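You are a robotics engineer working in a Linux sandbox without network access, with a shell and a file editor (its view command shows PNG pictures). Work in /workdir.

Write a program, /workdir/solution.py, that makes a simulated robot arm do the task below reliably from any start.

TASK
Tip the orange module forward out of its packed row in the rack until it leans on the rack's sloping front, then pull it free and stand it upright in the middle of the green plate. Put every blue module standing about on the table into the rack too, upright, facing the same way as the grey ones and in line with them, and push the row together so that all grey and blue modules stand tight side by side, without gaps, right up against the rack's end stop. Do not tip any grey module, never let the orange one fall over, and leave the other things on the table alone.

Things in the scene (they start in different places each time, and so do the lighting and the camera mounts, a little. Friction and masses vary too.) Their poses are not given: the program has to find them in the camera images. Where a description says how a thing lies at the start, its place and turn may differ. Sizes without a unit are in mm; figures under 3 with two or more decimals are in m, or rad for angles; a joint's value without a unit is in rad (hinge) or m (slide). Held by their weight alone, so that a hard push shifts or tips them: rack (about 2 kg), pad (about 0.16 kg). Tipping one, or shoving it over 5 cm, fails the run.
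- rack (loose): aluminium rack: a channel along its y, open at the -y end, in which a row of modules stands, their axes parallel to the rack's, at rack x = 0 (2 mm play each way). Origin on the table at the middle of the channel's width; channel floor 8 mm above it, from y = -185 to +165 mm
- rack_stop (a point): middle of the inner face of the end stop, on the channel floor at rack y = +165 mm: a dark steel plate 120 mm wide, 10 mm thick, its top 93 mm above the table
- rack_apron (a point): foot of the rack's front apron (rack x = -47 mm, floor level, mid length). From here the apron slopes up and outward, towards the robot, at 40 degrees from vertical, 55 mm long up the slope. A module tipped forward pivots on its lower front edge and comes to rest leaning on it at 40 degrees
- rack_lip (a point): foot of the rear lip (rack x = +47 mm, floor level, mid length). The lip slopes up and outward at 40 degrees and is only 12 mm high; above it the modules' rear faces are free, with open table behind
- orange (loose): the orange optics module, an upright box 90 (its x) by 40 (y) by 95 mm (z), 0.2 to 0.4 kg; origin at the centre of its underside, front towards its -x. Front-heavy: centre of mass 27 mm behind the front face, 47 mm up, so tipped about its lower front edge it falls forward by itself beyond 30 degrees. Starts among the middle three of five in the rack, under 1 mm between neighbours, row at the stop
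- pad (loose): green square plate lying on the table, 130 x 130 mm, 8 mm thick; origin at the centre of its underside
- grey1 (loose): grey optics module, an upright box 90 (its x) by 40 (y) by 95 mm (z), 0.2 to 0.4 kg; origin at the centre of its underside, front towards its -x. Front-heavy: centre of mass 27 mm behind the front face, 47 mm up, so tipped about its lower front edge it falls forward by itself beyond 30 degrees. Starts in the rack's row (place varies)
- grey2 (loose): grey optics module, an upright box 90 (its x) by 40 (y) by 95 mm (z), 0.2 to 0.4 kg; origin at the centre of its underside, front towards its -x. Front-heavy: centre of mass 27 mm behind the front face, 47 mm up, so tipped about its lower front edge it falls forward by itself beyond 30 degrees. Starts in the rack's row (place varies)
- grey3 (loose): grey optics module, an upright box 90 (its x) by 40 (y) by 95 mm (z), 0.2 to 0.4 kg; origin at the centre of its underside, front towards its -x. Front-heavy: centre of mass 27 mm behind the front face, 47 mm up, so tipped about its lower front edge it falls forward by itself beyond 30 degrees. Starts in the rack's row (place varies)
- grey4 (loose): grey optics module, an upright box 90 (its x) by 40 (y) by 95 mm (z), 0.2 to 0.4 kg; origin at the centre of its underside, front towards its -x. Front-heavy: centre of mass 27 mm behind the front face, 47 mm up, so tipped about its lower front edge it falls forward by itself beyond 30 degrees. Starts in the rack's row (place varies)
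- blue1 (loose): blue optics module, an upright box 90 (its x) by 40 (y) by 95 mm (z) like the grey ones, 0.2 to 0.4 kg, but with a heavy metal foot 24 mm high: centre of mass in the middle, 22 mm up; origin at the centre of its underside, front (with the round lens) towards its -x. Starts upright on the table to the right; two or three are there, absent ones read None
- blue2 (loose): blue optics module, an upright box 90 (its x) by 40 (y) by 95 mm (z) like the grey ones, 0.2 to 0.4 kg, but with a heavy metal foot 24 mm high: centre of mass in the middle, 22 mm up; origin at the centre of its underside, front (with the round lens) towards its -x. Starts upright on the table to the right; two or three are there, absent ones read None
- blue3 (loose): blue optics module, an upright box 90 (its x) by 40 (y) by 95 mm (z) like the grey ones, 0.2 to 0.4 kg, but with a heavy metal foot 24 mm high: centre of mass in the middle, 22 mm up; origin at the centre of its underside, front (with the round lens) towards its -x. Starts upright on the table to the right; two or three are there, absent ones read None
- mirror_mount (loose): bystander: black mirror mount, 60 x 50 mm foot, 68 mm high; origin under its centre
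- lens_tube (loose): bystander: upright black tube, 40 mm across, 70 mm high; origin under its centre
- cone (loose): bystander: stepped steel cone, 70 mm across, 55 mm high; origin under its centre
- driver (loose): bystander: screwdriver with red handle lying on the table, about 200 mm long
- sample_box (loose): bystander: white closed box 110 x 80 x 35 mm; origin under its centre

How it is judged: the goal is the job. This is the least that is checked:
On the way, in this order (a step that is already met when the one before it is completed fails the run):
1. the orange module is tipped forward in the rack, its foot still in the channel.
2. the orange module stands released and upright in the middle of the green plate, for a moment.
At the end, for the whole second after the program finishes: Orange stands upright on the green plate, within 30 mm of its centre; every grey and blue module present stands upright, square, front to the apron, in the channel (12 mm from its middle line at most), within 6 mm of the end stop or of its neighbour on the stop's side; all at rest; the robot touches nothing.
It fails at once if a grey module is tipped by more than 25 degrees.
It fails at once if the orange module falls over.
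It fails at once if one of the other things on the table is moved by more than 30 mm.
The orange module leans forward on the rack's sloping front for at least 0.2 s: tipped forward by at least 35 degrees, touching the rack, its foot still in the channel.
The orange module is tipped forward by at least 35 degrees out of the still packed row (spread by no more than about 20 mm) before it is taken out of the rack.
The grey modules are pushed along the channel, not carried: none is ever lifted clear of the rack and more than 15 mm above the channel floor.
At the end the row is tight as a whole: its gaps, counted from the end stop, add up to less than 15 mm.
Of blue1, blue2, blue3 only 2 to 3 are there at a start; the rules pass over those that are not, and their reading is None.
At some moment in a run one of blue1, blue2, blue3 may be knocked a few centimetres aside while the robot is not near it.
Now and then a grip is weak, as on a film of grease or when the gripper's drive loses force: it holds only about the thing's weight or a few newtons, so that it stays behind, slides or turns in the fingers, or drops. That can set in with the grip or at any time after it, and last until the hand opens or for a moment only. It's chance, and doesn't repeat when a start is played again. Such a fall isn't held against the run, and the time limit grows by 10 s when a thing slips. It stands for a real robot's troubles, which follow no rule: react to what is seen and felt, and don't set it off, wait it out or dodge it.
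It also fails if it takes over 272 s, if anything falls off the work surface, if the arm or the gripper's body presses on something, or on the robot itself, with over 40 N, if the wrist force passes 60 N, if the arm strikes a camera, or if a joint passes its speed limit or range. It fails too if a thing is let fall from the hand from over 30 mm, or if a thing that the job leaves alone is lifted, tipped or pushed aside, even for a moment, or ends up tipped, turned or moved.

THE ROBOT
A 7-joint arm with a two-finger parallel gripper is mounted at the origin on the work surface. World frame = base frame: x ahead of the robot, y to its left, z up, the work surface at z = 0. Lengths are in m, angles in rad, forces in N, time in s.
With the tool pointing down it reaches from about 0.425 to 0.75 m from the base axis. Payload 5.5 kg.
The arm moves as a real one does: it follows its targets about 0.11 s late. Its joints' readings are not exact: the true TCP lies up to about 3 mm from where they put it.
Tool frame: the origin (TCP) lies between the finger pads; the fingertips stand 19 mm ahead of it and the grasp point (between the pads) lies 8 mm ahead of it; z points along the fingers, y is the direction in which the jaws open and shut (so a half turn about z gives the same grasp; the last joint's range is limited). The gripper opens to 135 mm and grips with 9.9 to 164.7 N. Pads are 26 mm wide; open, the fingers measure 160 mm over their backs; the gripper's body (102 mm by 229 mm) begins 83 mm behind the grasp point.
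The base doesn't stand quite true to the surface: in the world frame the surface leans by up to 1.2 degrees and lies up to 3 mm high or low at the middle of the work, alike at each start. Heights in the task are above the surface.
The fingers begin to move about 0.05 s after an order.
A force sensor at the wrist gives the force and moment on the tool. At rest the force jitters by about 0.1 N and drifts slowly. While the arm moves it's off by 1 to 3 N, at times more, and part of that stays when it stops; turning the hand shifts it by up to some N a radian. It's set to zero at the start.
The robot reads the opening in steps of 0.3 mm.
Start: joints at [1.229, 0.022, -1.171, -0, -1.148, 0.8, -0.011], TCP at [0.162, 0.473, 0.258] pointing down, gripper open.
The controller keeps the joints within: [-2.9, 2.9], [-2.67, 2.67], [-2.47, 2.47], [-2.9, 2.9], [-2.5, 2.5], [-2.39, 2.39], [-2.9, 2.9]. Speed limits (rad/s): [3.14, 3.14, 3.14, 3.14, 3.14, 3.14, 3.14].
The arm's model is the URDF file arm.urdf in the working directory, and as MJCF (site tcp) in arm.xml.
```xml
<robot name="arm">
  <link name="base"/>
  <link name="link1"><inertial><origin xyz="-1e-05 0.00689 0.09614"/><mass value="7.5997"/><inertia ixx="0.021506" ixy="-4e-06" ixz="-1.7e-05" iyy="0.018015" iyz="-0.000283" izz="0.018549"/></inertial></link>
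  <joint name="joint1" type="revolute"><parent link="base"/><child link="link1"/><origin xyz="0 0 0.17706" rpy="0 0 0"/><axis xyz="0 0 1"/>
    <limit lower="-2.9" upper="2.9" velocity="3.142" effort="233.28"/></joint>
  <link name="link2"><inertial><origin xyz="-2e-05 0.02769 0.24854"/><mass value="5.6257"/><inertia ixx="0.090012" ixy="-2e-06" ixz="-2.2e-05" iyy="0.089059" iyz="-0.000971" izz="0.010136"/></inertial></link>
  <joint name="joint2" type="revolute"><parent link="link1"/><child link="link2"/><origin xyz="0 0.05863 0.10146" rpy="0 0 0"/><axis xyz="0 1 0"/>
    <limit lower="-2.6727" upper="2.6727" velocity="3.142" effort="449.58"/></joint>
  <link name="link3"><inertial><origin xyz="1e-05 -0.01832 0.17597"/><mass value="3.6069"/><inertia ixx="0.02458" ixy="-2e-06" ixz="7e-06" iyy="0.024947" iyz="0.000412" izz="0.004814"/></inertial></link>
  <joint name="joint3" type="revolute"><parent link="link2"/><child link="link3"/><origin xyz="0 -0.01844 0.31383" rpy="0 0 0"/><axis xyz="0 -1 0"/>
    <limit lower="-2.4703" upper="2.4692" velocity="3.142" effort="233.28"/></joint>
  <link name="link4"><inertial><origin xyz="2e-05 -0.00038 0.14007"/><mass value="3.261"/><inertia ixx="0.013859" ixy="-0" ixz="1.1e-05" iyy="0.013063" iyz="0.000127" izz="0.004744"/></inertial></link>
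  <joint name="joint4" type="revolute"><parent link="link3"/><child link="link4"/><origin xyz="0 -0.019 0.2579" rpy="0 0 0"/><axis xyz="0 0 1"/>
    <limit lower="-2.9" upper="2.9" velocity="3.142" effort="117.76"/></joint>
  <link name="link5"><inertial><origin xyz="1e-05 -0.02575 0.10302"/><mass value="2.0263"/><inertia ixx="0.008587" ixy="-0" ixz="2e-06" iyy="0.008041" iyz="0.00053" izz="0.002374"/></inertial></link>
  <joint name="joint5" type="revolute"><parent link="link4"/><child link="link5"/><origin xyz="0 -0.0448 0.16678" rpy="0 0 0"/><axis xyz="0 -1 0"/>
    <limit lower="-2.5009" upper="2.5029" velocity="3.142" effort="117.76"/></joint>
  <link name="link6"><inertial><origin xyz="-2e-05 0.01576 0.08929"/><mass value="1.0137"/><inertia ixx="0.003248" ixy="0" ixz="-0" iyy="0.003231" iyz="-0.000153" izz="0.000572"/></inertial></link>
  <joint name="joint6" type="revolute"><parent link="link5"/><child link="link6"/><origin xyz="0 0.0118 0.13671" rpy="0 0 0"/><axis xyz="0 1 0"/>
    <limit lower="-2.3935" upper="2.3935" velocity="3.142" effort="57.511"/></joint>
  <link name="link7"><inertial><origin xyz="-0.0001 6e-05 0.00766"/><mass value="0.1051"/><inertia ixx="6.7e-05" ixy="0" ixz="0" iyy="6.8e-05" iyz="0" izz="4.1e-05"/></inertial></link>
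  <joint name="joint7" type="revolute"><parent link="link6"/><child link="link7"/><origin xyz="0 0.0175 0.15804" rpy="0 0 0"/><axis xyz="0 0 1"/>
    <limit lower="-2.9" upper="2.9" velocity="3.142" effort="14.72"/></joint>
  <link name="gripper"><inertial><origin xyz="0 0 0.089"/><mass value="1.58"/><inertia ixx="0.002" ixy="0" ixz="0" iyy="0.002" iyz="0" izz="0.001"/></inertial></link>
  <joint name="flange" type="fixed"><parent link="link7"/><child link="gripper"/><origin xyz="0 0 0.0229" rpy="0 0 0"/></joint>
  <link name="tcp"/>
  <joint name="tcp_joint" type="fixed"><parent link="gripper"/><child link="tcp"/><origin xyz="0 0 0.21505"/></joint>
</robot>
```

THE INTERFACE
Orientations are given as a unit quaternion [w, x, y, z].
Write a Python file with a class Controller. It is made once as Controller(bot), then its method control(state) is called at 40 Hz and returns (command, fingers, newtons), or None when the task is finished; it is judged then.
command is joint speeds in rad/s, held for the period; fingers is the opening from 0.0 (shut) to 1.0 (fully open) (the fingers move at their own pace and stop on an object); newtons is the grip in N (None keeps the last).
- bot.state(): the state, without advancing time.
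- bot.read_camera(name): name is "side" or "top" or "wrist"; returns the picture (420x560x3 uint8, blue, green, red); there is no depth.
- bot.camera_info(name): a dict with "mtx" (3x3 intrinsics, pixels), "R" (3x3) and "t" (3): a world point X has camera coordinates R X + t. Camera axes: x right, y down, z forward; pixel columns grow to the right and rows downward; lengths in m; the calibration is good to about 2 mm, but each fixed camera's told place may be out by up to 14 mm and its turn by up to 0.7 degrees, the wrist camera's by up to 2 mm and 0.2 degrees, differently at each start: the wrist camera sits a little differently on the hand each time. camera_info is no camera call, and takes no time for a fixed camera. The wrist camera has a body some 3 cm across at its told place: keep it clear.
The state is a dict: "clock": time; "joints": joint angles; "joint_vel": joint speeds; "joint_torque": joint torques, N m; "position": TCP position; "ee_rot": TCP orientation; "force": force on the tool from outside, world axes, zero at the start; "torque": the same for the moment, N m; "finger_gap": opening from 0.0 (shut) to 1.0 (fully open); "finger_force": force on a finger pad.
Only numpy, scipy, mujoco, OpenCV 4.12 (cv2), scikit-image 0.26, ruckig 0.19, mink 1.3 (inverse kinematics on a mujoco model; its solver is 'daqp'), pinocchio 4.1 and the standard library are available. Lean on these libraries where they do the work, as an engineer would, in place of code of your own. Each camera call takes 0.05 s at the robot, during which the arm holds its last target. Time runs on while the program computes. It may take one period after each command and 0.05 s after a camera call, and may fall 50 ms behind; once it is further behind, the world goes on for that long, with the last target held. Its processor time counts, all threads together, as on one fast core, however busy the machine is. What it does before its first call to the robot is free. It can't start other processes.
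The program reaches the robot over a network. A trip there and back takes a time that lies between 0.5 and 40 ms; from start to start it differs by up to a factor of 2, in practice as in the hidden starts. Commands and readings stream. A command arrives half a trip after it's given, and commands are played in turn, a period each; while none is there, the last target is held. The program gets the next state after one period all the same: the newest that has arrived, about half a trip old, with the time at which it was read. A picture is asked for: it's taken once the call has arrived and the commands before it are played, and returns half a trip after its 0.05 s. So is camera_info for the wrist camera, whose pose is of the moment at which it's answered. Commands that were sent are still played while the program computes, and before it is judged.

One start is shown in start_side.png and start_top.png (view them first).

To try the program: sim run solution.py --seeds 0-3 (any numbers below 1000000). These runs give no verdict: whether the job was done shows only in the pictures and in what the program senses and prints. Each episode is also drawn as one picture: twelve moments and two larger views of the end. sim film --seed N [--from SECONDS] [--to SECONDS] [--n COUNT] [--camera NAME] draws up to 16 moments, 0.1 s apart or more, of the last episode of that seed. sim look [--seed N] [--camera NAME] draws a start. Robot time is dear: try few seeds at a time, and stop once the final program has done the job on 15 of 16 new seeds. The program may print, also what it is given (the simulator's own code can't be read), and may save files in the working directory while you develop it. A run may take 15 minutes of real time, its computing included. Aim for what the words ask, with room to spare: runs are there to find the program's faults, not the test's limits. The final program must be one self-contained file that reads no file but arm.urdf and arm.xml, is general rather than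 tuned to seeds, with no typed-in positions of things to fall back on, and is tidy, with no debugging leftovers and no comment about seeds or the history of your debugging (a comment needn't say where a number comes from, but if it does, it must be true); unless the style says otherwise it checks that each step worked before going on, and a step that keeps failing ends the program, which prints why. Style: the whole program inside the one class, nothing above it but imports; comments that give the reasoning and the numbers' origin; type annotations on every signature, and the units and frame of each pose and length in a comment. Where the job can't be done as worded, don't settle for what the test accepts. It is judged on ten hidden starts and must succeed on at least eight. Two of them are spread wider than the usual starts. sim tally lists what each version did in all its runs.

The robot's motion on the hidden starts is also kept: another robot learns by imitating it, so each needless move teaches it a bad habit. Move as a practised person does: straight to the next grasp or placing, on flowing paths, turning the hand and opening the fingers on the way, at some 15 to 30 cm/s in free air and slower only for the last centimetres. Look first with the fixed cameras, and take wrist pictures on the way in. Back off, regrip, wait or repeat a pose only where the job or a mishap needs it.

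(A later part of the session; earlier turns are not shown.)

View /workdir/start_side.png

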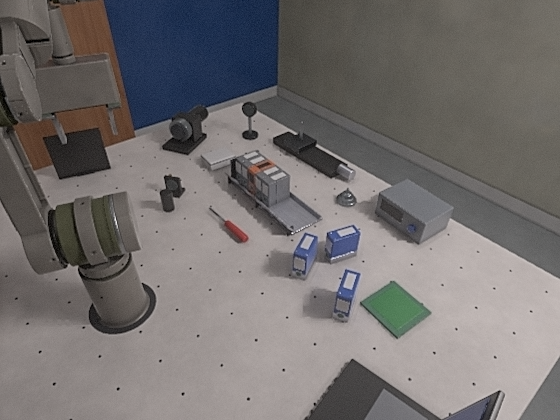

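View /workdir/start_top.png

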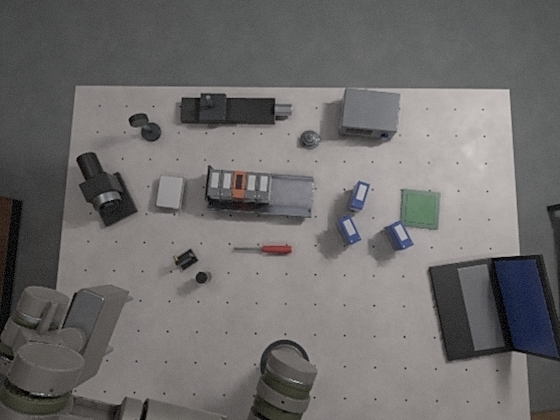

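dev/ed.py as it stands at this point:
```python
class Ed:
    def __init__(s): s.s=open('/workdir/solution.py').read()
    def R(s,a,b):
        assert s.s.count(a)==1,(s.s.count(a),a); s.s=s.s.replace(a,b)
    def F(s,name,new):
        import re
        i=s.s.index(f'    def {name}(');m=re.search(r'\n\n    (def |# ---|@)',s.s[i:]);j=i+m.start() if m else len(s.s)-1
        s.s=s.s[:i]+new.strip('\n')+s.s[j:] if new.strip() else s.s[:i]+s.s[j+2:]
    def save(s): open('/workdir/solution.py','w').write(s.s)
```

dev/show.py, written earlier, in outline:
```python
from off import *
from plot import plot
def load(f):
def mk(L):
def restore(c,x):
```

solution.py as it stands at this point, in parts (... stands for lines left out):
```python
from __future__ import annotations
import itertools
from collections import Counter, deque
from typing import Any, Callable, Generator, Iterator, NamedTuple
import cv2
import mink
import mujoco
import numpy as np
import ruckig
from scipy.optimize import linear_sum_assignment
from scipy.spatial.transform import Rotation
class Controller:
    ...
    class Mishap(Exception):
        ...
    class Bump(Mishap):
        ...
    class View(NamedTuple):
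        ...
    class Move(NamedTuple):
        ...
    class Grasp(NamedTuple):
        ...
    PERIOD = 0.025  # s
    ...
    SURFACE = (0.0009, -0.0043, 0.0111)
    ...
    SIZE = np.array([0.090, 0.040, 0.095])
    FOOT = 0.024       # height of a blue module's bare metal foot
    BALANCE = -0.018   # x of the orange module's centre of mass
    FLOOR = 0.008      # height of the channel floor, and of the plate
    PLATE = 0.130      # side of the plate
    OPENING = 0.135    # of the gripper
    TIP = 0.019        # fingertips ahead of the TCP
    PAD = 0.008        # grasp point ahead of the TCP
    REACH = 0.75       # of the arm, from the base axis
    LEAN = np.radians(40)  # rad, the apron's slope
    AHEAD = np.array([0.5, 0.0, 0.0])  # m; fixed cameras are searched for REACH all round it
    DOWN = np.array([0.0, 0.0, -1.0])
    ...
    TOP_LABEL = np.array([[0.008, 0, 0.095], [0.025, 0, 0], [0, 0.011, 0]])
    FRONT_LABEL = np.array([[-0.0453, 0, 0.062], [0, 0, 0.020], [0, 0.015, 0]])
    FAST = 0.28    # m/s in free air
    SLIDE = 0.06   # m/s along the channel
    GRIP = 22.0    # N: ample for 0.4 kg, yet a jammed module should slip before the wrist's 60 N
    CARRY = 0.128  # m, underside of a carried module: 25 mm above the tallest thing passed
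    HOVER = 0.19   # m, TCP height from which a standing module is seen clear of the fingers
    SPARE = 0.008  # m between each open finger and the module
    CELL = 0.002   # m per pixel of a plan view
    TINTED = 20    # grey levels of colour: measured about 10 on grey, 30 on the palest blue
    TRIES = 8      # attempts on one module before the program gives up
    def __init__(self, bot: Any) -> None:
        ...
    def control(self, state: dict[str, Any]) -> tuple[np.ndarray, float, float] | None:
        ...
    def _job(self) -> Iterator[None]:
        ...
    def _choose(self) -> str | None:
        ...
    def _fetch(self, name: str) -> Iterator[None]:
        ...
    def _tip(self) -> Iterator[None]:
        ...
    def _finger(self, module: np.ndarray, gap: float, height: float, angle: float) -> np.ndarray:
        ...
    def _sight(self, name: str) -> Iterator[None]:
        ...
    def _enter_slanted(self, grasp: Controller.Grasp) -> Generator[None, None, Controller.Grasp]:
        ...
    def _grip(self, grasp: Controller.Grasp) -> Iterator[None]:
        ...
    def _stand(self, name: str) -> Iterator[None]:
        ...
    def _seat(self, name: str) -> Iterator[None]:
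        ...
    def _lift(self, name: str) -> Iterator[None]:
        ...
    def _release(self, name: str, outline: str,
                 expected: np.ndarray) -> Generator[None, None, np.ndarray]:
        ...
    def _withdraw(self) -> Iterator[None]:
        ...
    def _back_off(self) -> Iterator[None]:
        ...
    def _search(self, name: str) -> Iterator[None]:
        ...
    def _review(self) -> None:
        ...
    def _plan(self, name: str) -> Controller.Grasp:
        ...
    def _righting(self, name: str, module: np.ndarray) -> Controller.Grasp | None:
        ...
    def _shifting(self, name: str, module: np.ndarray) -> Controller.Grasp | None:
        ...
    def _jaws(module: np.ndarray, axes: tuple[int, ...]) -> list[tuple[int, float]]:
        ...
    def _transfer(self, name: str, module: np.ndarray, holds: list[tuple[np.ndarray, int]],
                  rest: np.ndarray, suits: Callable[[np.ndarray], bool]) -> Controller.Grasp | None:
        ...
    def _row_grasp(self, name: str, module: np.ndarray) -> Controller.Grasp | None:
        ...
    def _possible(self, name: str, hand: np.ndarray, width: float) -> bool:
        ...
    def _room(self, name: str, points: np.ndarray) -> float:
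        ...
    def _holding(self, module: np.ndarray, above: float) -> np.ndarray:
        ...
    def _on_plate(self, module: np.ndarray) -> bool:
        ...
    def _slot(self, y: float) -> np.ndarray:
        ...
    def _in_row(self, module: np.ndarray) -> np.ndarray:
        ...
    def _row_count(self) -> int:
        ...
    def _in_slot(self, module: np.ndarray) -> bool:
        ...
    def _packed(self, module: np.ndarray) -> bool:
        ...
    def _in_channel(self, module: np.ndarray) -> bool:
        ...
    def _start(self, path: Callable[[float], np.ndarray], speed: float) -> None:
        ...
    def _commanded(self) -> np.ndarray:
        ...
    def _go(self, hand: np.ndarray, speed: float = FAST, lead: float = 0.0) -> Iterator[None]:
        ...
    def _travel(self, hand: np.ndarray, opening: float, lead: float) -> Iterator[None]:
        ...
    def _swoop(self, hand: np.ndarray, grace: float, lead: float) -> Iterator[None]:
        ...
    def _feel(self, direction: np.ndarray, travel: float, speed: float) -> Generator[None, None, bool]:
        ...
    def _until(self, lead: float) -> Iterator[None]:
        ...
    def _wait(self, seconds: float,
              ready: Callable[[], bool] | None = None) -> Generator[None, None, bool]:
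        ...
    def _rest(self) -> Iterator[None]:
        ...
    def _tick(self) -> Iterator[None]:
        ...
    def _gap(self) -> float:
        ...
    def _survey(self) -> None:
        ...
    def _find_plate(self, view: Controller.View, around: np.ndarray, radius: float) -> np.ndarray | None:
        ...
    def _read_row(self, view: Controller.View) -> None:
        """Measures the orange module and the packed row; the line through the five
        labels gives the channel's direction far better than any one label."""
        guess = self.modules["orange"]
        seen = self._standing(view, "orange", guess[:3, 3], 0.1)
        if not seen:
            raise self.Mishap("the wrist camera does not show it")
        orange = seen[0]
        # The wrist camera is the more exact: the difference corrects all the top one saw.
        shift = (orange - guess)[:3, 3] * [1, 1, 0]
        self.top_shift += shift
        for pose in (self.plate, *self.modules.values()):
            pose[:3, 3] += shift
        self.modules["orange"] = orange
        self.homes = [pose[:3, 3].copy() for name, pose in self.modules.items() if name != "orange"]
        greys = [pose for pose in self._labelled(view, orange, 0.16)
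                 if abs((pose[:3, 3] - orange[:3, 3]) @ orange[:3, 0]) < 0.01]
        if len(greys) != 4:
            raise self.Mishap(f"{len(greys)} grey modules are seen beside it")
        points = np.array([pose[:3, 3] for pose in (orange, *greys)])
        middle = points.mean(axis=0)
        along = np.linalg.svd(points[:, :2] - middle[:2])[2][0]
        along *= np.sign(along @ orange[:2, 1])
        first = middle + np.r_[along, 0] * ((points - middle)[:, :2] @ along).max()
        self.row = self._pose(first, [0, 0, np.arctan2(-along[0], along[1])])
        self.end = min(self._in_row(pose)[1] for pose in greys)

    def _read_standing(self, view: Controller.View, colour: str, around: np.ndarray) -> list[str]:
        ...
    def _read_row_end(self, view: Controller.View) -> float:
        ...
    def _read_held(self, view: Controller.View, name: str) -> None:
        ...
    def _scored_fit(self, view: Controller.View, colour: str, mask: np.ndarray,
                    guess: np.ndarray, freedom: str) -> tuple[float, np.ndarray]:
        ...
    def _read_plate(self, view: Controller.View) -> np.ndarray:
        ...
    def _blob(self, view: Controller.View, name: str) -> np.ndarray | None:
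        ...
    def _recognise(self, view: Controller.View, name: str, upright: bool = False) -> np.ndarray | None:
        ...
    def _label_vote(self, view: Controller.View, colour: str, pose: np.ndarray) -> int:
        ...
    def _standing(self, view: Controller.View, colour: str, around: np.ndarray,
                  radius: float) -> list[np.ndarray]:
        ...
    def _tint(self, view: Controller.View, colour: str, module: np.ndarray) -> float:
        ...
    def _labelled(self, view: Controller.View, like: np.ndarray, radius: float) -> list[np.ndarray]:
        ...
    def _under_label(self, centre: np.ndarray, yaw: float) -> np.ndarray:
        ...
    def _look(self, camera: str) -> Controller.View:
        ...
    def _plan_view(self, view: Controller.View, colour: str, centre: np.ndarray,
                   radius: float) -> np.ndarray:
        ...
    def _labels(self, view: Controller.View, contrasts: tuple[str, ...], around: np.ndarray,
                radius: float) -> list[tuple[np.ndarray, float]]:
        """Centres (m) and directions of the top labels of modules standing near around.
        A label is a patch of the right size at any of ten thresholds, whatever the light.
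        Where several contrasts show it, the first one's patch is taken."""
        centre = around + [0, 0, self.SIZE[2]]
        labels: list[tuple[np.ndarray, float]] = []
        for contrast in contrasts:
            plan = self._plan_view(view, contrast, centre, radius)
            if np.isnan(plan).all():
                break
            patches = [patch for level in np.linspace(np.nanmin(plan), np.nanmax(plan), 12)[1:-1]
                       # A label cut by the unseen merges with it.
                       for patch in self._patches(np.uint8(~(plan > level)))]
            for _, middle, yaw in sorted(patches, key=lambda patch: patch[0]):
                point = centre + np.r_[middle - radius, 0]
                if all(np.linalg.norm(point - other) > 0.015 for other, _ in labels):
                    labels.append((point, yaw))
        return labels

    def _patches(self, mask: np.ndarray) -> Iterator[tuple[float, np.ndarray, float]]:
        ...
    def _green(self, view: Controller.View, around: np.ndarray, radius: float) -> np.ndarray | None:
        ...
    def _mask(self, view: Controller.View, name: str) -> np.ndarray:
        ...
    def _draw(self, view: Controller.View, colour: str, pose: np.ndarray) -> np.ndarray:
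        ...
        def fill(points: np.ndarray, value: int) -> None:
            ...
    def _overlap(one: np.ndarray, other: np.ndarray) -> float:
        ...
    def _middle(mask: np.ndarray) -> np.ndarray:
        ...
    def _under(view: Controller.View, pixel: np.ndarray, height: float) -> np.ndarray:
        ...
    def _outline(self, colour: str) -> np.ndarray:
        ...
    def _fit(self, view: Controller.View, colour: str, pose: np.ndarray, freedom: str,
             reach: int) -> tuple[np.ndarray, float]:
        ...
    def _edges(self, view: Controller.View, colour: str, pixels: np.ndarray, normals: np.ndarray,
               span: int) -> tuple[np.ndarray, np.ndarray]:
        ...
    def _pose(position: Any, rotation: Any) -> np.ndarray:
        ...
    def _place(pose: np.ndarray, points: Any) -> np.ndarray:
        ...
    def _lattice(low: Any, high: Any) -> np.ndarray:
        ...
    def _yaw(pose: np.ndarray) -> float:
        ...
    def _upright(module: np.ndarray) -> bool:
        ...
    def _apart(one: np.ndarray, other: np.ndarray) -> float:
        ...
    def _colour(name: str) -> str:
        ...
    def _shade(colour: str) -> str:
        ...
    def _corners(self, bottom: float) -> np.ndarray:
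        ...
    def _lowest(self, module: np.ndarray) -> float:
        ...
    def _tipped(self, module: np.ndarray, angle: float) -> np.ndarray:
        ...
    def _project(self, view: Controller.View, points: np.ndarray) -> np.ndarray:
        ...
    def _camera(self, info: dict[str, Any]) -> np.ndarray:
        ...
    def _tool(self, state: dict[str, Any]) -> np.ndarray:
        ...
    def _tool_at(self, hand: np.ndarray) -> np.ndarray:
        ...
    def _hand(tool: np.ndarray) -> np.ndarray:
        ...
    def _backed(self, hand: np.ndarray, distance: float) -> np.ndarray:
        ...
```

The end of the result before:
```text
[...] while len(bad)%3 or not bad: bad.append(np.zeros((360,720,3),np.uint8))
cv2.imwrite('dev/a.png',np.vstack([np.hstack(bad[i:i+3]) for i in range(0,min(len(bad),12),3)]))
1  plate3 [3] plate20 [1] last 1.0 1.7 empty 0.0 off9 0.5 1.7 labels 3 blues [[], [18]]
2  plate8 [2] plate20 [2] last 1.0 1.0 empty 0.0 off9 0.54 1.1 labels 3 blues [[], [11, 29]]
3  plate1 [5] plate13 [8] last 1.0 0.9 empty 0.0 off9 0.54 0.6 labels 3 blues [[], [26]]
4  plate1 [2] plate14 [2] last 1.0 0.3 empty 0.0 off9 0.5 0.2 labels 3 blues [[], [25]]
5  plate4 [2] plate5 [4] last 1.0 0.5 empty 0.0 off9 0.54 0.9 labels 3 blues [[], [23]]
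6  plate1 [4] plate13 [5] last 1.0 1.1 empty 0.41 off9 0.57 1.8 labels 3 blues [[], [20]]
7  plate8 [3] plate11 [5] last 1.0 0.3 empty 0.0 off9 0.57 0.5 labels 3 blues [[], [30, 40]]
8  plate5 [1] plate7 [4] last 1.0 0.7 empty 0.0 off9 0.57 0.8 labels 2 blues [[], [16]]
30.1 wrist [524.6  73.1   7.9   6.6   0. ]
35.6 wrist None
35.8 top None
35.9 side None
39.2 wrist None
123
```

```bash
cd /workdir && cat > dev/e14.py <<'E'
from ed import Ed
e=Ed();R=e.R;F=e.F
R('''            pose = self._recognise(view, name)
            if pose is not None:
                self.modules[name] = pose
                if name == "orange":''','''            pose = self._recognise(view, name)
            if pose is None:  # hard against its like, it shows no outline but still its label
                others = [known for other, known in self.modules.items() if other != name]
                standing = self._standing(view, self._colour(name), np.r_[where[:2], self.FLOOR], 0.12)
                pose = next((seen for seen in standing
                             if all(self._apart(seen, known) > 0.03 for known in others)), None)
            if pose is not None:
                self.modules[name] = pose
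                if name == "orange":''')
e.save()
E
cd dev && python e14.py && cat > t17.py <<'E'
from show import *
import v1
L=load(files()[3])
def mk1(L):
    infos={x[1]:x[2] for x in L if x[0]=='info'};st=[x[1] for x in L if x[0]=='init'][0]
    return v1.Controller(Bot(st,infos))
from collections import Counter
N=Counter();worst=0
for i in range(5,97):
    r=[]
    for c in (mk(L),mk1(L)):
        c.bot.im=cv2.imread(f'pics/look_{i}.png');t=time.process_time();c._survey();r.append(c.modules);t=time.process_time()-t
    N[len(r[0])]+=1
    d=max(min(c._apart(p,q) for q in r[1].values()) for p in r[0].values());worst=max(worst,d)
    if len(r[0])!=len(r[1]) or d>.003: print(i,len(r[0]),len(r[1]),d)
print(N,worst)
# wrist pictures: old against new
for n,f in enumerate(files()):
    L=load(f)
    try: c=mk(L);o=mk1(L)
    except Exception: continue
    for x in L:
        if x[0]=='pic' and x[1]=='wrist' and x[5] in('_sight','_seat','_tip'):
            v=restore(c,x);w=restore(o,x);at=np.r_[v.tool[:2,3],.004]
            t=time.process_time()
            if x[5]=='_seat': a=c._labelled(v,c._slot(c.end),.13);t=time.process_time()-t;b=o._labelled(w,c._slot(c.end),.13)
            else: col='blue' if x[5]=='_sight' else 'orange';a=c._standing(v,col,at,.2);t=time.process_time()-t;b=o._standing(w,col,at,.2)
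            d=max([min([c._apart(p,q) for q in b],default=1) for p in a],default=0)
            if len(a)!=len(b) or d>.0005 or t>.06: print(n,round(x[4]['clock'],1),x[5],len(a),len(b),round(d,4),round(t,3),[desc(p) for p in a])
    if n==8:
        x=[x for x in L if x[0]=='pic' and abs(x[4]['clock']-35.6)<.08][0];v=restore(c,x);print([desc(p) for p in c._standing(v,'blue',c._slot(c.end)[:3,3],.12)],desc(c._slot(c.end)))
E
cd ..; python dev/t17.py; awk 'length>110' solution.py
```

```text
Counter({3: 50, 4: 42}) 0
3 50.2 _seat 3 2 0.0553 0.018 [array([589.8,  61.2,  10.6,  -2.4,   0. ]), array([590.2, 101.2,   9.1,  -2.4,   0. ]), array([588.3,   6. ,  21.1,  -2.6,   0. ])]
4 18.2 _seat 2 1 0.0509 0.013 [array([591.7,  74.2,   7.4,   2.9,   0. ]), array([597. ,  23.6,  20.2,   2.4,   0. ])]
7 18.6 _seat 3 2 0.053 0.016 [array([546.7, 173.7,   7.2,   1.7,   0. ]), array([547.7, 133.5,   7. ,   1.6,   0. ]), array([552.2,  80.7,  17.8,   0.6,   0. ])]
[array([523.7,  75.7,   9.2,   6.6,   0. ]), array([520.1, 115.8,   8.5,   6.5,   0. ])] [524.5  72.3   8.    6.5   0. ]
```

```bash
cd /workdir && sim run solution.py --seeds 301,400-402
```

```text
seed 301: ran (30.58 s, 0.12 s of it while the program computed)
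  peaks (forces smoothed over 0.04 s; joint_speed as a share of its limit): {'wrist_N': 8.31, 'joint_speed': 0.65}
  printed:
    orange leans by 43 degrees
    orange stands 0 mm off the plate's centre
    blue1 is against the row, 0.7 mm from where that was expected
    blue2 is against the row, 0.9 mm from where that was expected
    Done: the orange module is on the plate and the row is tight.
seed 400: ran (31.37 s, 0.14 s of it while the program computed)
  peaks (forces smoothed over 0.04 s; joint_speed as a share of its limit): {'wrist_N': 14.61, 'joint_speed': 0.61}
  printed:
    2.6 s, orange: 2 grey modules are seen beside it
    orange leans by 42 degrees
    orange stands 0 mm off the plate's centre
    blue1 is against the row, 4.2 mm from where that was expected
    blue2 is against the row, 0.2 mm from where that was expected
    Done: the orange module is on the plate and the row is tight.
seed 401: ran (29.67 s, 0.08 s of it while the program computed)
  peaks (forces smoothed over 0.04 s; joint_speed as a share of its limit): {'wrist_N': 7.43, 'joint_speed': 0.69}
  printed:
    orange leans by 42 degrees
    orange stands 1 mm off the plate's centre
    blue2 is against the row, 0.5 mm from where that was expected
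    blue1 is against the row, 0.5 mm from where that was expected
    Done: the orange module is on the plate and the row is tight.
seed 402: ran (30.52 s, 0.16 s of it while the program computed)
  peaks (forces smoothed over 0.04 s; joint_speed as a share of its limit): {'wrist_N': 11.06, 'joint_speed': 0.71}
  printed:
    orange leans by 42 degrees
    orange stands 0 mm off the plate's centre
    blue1 is against the row, 2.0 mm from where that was expected
    blue2 is against the row, 0.1 mm from where that was expected
    Done: the orange module is on the plate and the row is tight.
seed 301 drawn, picture: /workdir/pics/film_31_301.png
seed 400 drawn, picture: /workdir/pics/film_31_400.png
seed 401 drawn, picture: /workdir/pics/film_31_401.png
seed 402 drawn, picture: /workdir/pics/film_31_402.png
4 run
```

View /workdir/pics/film_31_400.png

```bash
cd /workdir && sim film --seed 400 --from 2.3 --to 3.4 --n 8 --camera wrist
```

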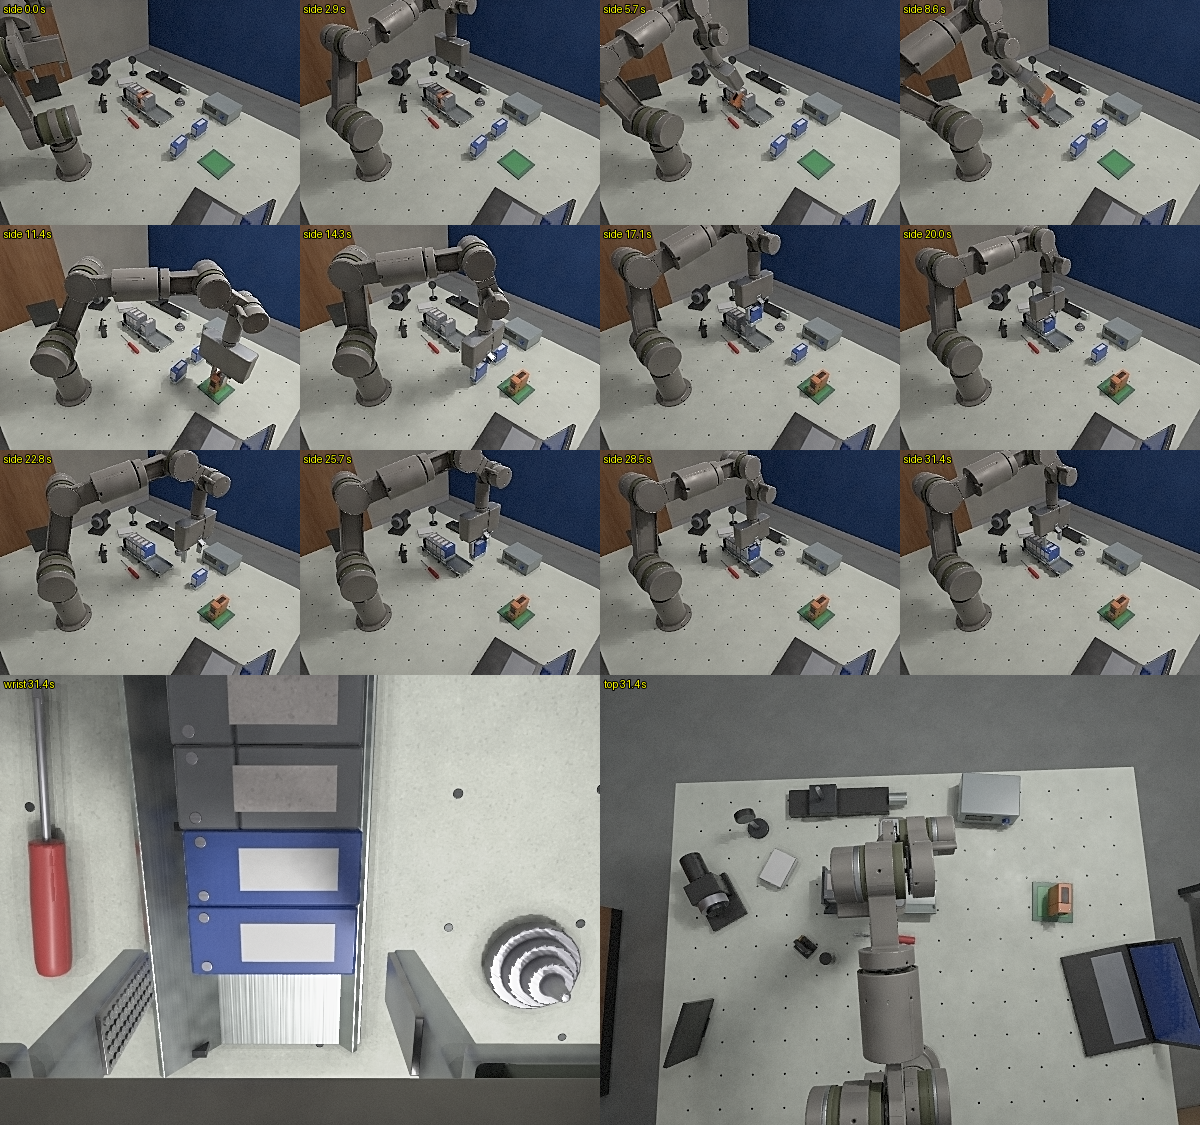

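```text
picture: /workdir/pics/part_2_400.png
```

View /workdir/pics/part_2_400.png

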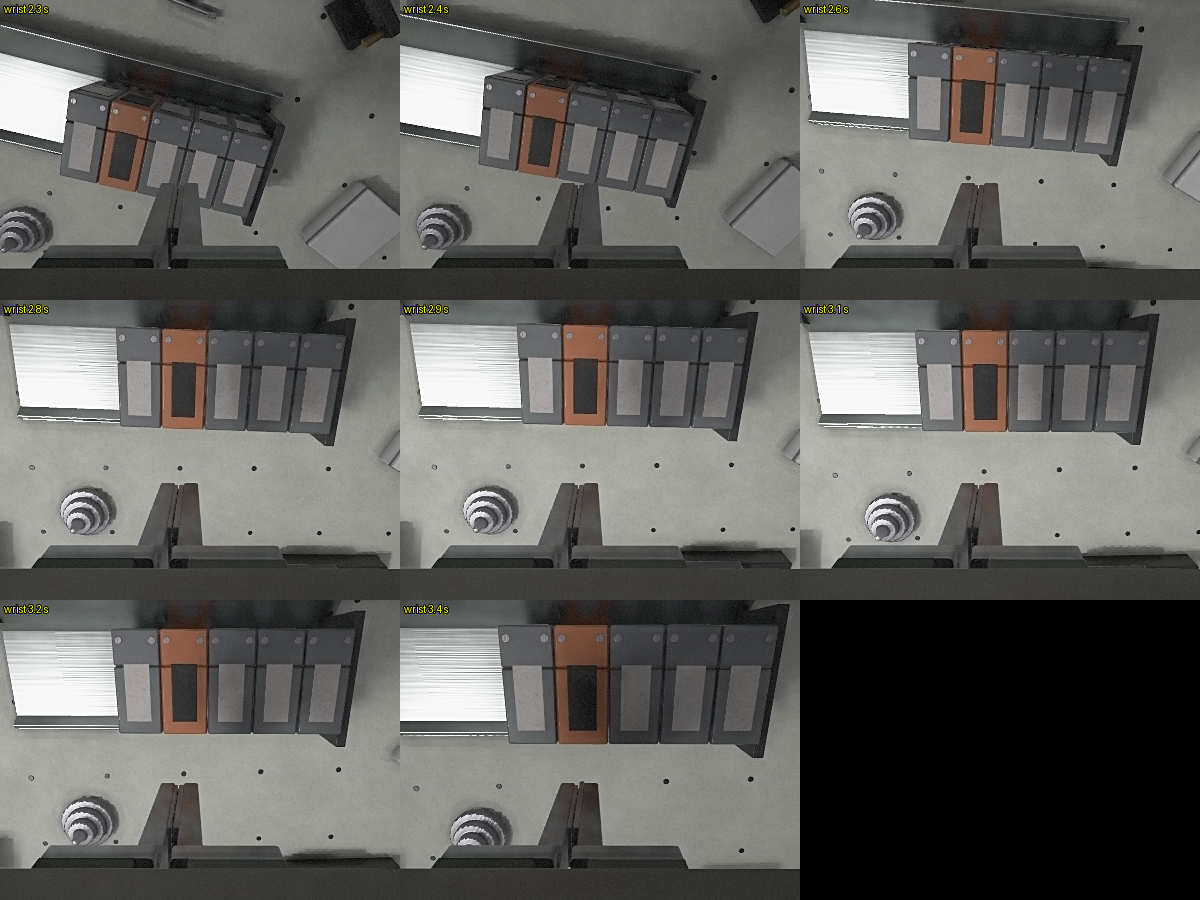

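```bash
cd /workdir && cp solution.py dev/v1.py && cat > dev/e15.py <<'E'
from ed import Ed
e=Ed();R=e.R;F=e.F
R('''        greys = [pose for pose in self._labelled(view, orange, 0.16)
                 if abs((pose[:3, 3] - orange[:3, 3]) @ orange[:3, 0]) < 0.01]
        if len(greys) != 4:
            raise self.Mishap(f"{len(greys)} grey modules are seen beside it")
''','''        # The grey ones stand whole widths from it, one to three of them on either side.
        fits = {k: self._fit(view, "white", orange @ self._pose([0, k * self.SIZE[1], 0], [0, 0, 0]),
                             "upright", 8) for k in (-3, -2, -1, 1, 2, 3)}
        rows = [[fits[k] for k in range(start, start + 5) if k != 0] for start in (-3, -2, -1)]
        greys, matches = zip(*max(rows, key=lambda row: sum(match for _, match in row)))
        if min(matches) < 0.6:
            raise self.Mishap("four grey modules are not seen beside it")
''')
R('at any of ten thresholds, whatever the light.','at some threshold or other, whatever the light.')
R('''            patches = [patch for level in np.linspace(np.nanmin(plan), np.nanmax(plan), 12)[1:-1]
                       # A label cut by the unseen merges with it.
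                       for patch in self._patches(np.uint8(~(plan > level)))]
''','''            # Steps of 10 grey levels: in shadow a grey module's label stands out by little more.
            levels = np.arange(np.nanmin(plan) + 10, np.nanmax(plan), 10)
            masks = (np.uint8(~(plan > level)) for level in levels)  # the unseen counts as label
            patches = [patch for mask in masks for patch in self._patches(mask)]
''')
e.save()
E
cd dev && python e15.py && cat > t18.py <<'E'
from show import *
import v1
def mk1(L):
    infos={x[1]:x[2] for x in L if x[0]=='info'};st=[x[1] for x in L if x[0]=='init'][0]
    return v1.Controller(Bot(st,infos))
for n,f in enumerate(files()):
    L=load(f)
    try: c=mk(L);o=mk1(L)
    except Exception: continue
    x=[x for x in L if x[0]=='pic' and x[5]=='_tip'][0]
    for gain in (1,.5,.3):
        y=list(x);y[2]=np.uint8(x[2]*gain);r=[]
        for k in (c,o):
            v=restore(k,y);k.top_shift=k.top_shift.copy();t=time.process_time();ms=[]
            fit=k._fit
            def spy(*a,fit=fit):
                z=fit(*a)
                if a[1]=='white': ms.append(round(z[1],1))
                return z
            k._fit=spy
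            try: k._read_row(v);r.append((desc(k.row)[:4],round(k.end*1e3,1),round(time.process_time()-t,3),[float(m) for m in ms] if k is c else ''))
            except Exception as e: r.append(str(e))
            del k._fit
        print(n,gain,*r[0],'|',r[1] if isinstance(r[1],str) else r[1][:3])
E
cd ..; python dev/t18.py; python dev/t17.py;python dev/t16.py; awk 'length>110' solution.py
```

```text
0 1 [582.  323.2   8.7   7.1] -162.7 0.054 [0.0, 0.0, 1.0, 1.0, 1.0, 1.0] | (array([582. , 323.2,   8.7,   7.1]), np.float64(-162.7), 0.057)
0 0.5 [582.  323.2   8.7   7.1] -162.7 0.049 [0.0, 0.0, 1.0, 1.0, 1.0, 1.0] | (array([582. , 323.2,   8.7,   7.1]), np.float64(-162.7), 0.058)
0 0.3 [582.  323.2   8.7   7.1] -162.7 0.046 [0.0, 0.0, 1.0, 1.0, 1.0, 1.0] | (array([582. , 323.2,   8.7,   7.1]), np.float64(-162.7), 0.057)
1 1 [585.2 248.5   8.8   4.3] -162.1 0.049 [0.0, 0.0, 1.0, 1.0, 1.0, 1.0] | (array([585.3, 248.6,   8.8,   4.3]), np.float64(-162.2), 0.056)
1 0.5 [585.2 248.5   8.8   4.3] -162.1 0.044 [0.0, 0.0, 1.0, 1.0, 1.0, 1.0] | (array([585.3, 248.6,   8.8,   4.3]), np.float64(-162.2), 0.056)
1 0.3 [585.3 248.6   8.7   4.3] -162.2 0.044 [0.0, 0.0, 1.0, 1.0, 1.0, 1.0] | (array([585.3, 248.6,   8.7,   4.3]), np.float64(-162.2), 0.058)
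2 1 [614.8 214.6   6.7  -5.7] -163.0 0.058 [1.0, 1.0, 1.0, 1.0, 0.4, 0.0] | (array([614.8, 214.6,   6.7,  -5.7]), np.float64(-163.0), 0.056)
2 0.5 [614.8 214.6   6.7  -5.7] -163.0 0.052 [1.0, 1.0, 1.0, 1.0, 0.4, 0.0] | (array([614.8, 214.6,   6.7,  -5.7]), np.float64(-163.0), 0.057)
2 0.3 [614.9 214.6   6.7  -5.8] -163.0 0.051 [1.0, 1.0, 1.0, 1.0, 0.4, 0.0] | (array([614.8, 214.6,   6.7,  -5.7]), np.float64(-163.0), 0.058)
3 1 [594.1 222.7   9.3  -2.1] -162.6 0.053 [0.0, 0.0, 1.0, 1.0, 1.0, 1.0] | (array([594.1, 222.7,   9.3,  -2.1]), np.float64(-162.6), 0.056)
3 0.5 [594.1 222.7   9.3  -2.1] -162.6 0.045 [0.0, 0.0, 1.0, 1.0, 1.0, 1.0] | (array([594.1, 222.7,   9.3,  -2.1]), np.float64(-162.6), 0.058)
3 0.3 [594.1 222.7   9.3  -2.1] -162.6 0.044 [0.0, 0.0, 1.0, 1.0, 1.0, 1.0] | (array([594.1, 222.7,   9.3,  -2.1]), np.float64(-162.6), 0.062)
4 1 [586.  242.3   7.6   2.9] -162.4 0.049 [0.0, 0.0, 1.0, 1.0, 1.0, 1.0] | (array([586. , 242.4,   7.6,   2.9]), np.float64(-162.4), 0.056)
4 0.5 [586.  242.3   7.6   2.9] -162.4 0.048 [0.0, 0.0, 1.0, 1.0, 1.0, 1.0] | (array([586. , 242.3,   7.6,   2.9]), np.float64(-162.4), 0.058)
4 0.3 [586.  242.3   7.6   2.9] -162.4 0.039 [0.0, 0.0, 1.0, 1.0, 1.0, 1.0] | (array([586. , 242.3,   7.6,   2.9]), np.float64(-162.4), 0.054)
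5 1 [587.2 225.7   7.3  -4.6] -161.8 0.045 [0.0, 0.0, 1.0, 1.0, 1.0, 1.0] | (array([587.2, 225.8,   7.2,  -4.6]), np.float64(-161.9), 0.051)
5 0.5 [587.2 225.7   7.2  -4.6] -161.9 0.044 [0.0, 0.0, 1.0, 1.0, 1.0, 1.0] | (array([587.2, 225.8,   7.2,  -4.6]), np.float64(-161.9), 0.048)
5 0.3 [587.1 225.7   7.3  -4.6] -161.9 0.041 [0.0, 0.0, 1.0, 1.0, 1.0, 1.0] | (array([587.2, 225.8,   7.2,  -4.6]), np.float64(-162.0), 0.055)
6 1 [547.3 246.6   8.4  -4.7] -161.1 0.058 [0.0, 0.0, 1.0, 1.0, 1.0, 0.9] | (array([547.6, 247.5,   7.1,  -4.7]), np.float64(-162.1), 0.062)
6 0.5 [547.3 246.7   8.3  -4.6] -161.2 0.043 [0.0, 0.0, 1.0, 1.0, 1.0, 1.0] | (array([547.4, 247.6,   7.1,  -4.7]), np.float64(-162.2), 0.057)
6 0.3 [547.4 247.7   7.3  -4.6] -162.2 0.04 [0.0, 0.0, 1.0, 0.9, 0.8, 0.8] | (array([547.7, 248.4,   6.2,  -4.7]), np.float64(-163.0), 0.05)
7 1 [544.  299.2   7.2   1.3] -162.8 0.056 [0.0, 1.0, 1.0, 1.0, 1.0, 0.4] | (array([544. , 299.2,   7.2,   1.3]), np.float64(-162.8), 0.045)
7 0.5 [544.  299.2   7.2   1.3] -162.8 0.051 [0.0, 1.0, 1.0, 1.0, 1.0, 0.4] | (array([544. , 299.2,   7.2,   1.3]), np.float64(-162.8), 0.052)
7 0.3 [544.  299.2   7.2   1.2] -162.8 0.051 [0.0, 1.0, 1.0, 1.0, 1.0, 0.4] | (array([544. , 299.2,   7.2,   1.2]), np.float64(-162.8), 0.063)
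8 1 [502.2 271.9   8.4   6.5] -162.0 0.076 [0.0, 0.0, 1.0, 1.0, 1.0, 1.0] | (array([502.2, 272. ,   8.3,   6.5]), np.float64(-162.1), 0.076)
8 0.5 [502.2 271.9   8.4   6.5] -162.1 0.067 [0.0, 0.0, 1.0, 1.0, 1.0, 1.0] | (array([502.2, 272. ,   8.3,   6.5]), np.float64(-162.1), 0.086)
8 0.3 t h e   w r i s t   c a m e r a   d o e s   n o t   s h o w   i t | the wrist camera does not show it
Counter({3: 50, 4: 42}) 0.00016800504132663324
0 28.2 _seat 3 3 0.0017 0.02 [array([595.6, 203.6,   8.3,   7.1,   0. ]), array([601.8, 164.2,   9.7,   7. ,   0. ]), array([610.5, 108.5,  21.7,   6.3,   0. ])]
3 28.7 _seat 2 1 0.0429 0.016 [array([587.2,  54.3,   8.1,  -2. ,   0. ]), array([587. ,  97.2,   5. ,  -2. ,   0. ])]
8 26.4 _seat 3 2 0.0533 0.027 [array([520.3, 111.2,   7.2,   6.5,   0. ]), array([515.4, 151.3,   8.7,   6.9,   0. ]), array([529. ,  58.6,  19.9,   6. ,   0. ])]
[array([523.7,  75.7,   9.2,   6.6,   0. ]), array([520.1, 115.8,   8.5,   6.5,   0. ])] [524.5  72.3   8.    6.5   0. ]
1  plate3 [3] plate20 [1] last 1.0 1.7 empty 0.0 off9 0.5 1.7 labels 3 blues [[], [18]]
2  plate8 [2] plate20 [2] last 1.0 1.0 empty 0.0 off9 0.54 1.1 labels 3 blues [[], [11, 29]]
3  plate1 [5] plate13 [8] last 1.0 0.9 empty 0.0 off9 0.54 0.6 labels 3 blues [[], [26]]
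4  plate1 [2] plate14 [2] last 1.0 0.3 empty 0.0 off9 0.5 0.2 labels 3 blues [[], [25]]
5  plate4 [2] plate5 [4] last 1.0 0.5 empty 0.0 off9 0.54 0.9 labels 3 blues [[], [23]]
6  plate1 [4] plate13 [5] last 1.0 1.1 empty 0.41 off9 0.57 1.8 labels 3 blues [[], [20]]
7  plate8 [3] plate11 [6] last 1.0 0.3 empty 0.0 off9 0.57 0.5 labels 3 blues [[], [30, 40]]
8  plate5 [1] plate7 [3] last 1.0 0.7 empty 0.0 off9 0.57 0.8 labels 2 blues [[], [16]]
30.1 wrist [524.6  73.1   7.9   6.6   0. ]
35.6 wrist None
35.8 top None
35.9 side None
39.2 wrist None
```

```bash
cd /workdir && cat > dev/ends.py <<'E'
import sys,glob,cv2,numpy as np,os
o=[]
for s in sys.argv[1:]:
    f=max(glob.glob(f'/workdir/pics/film_*_{s}.png'),key=os.path.getmtime);im=cv2.imread(f)
    a=np.vstack([im[0:225,300:900],im[450:675,600:1200]]);r=np.hstack([a,im[675:]]);cv2.putText(r,s,(620,440),0,1,(0,255,255),2);o.append(r)
cv2.imwrite('/workdir/dev/c.png',np.vstack(o))
E
sim run solution.py --seeds 500-503 | grep -v drawn; python dev/ends.py 500 501 502 503
```

View /workdir/dev/c.png

```text
seed 500: ran (30.27 s, 0.16 s of it while the program computed)
  peaks (forces smoothed over 0.04 s; joint_speed as a share of its limit): {'wrist_N': 17.73, 'joint_speed': 0.7}
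  printed:
    orange leans by 44 degrees
    orange stands 2 mm off the plate's centre
    blue2 is against the row, 2.8 mm from where that was expected
    blue1 is against the row, 0.5 mm from where that was expected
    Done: the orange module is on the plate and the row is tight.
seed 501: ran (32.37 s, 0.28 s of it while the program computed)
  peaks (forces smoothed over 0.04 s; joint_speed as a share of its limit): {'wrist_N': 11.14, 'joint_speed': 0.68}
  printed:
    orange leans by 44 degrees
    orange stands 1 mm off the plate's centre
    blue2 is against the row, 4.3 mm from where that was expected
    blue1 is against the row, 0.5 mm from where that was expected
    Done: the orange module is on the plate and the row is tight.
seed 502: ran (39.44 s, 0.22 s of it while the program computed)
  peaks (forces smoothed over 0.04 s; joint_speed as a share of its limit): {'wrist_N': 8.58, 'joint_speed': 0.7}
  printed:
    orange leans by 42 degrees
    orange stands 1 mm off the plate's centre
    blue2 is against the row, 3.5 mm from where that was expected
    blue1 is against the row, 1.1 mm from where that was expected
    blue3 is against the row, 0.1 mm from where that was expected
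    Done: the orange module is on the plate and the row is tight.
seed 503: ran (11.32 s, 1.01 s of it while the program computed)
  peaks (forces smoothed over 0.04 s; joint_speed as a share of its limit): {'wrist_N': 2.68, 'joint_speed': 0.73}
  printed:
    5.6 s, orange: it does not lean or lie as expected
    6.2 s, orange: there is no room to grasp it
    7.5 s, orange: there is no room to grasp it
    8.0 s, orange: there is no room to grasp it
    8.4 s, orange: there is no room to grasp it
    8.8 s, orange: there is no room to grasp it
    9.2 s, orange: there is no room to grasp it
    9.6 s, orange: there is no room to grasp it
    Stopped: the attempts to put orange in place keep failing.
4 run
```

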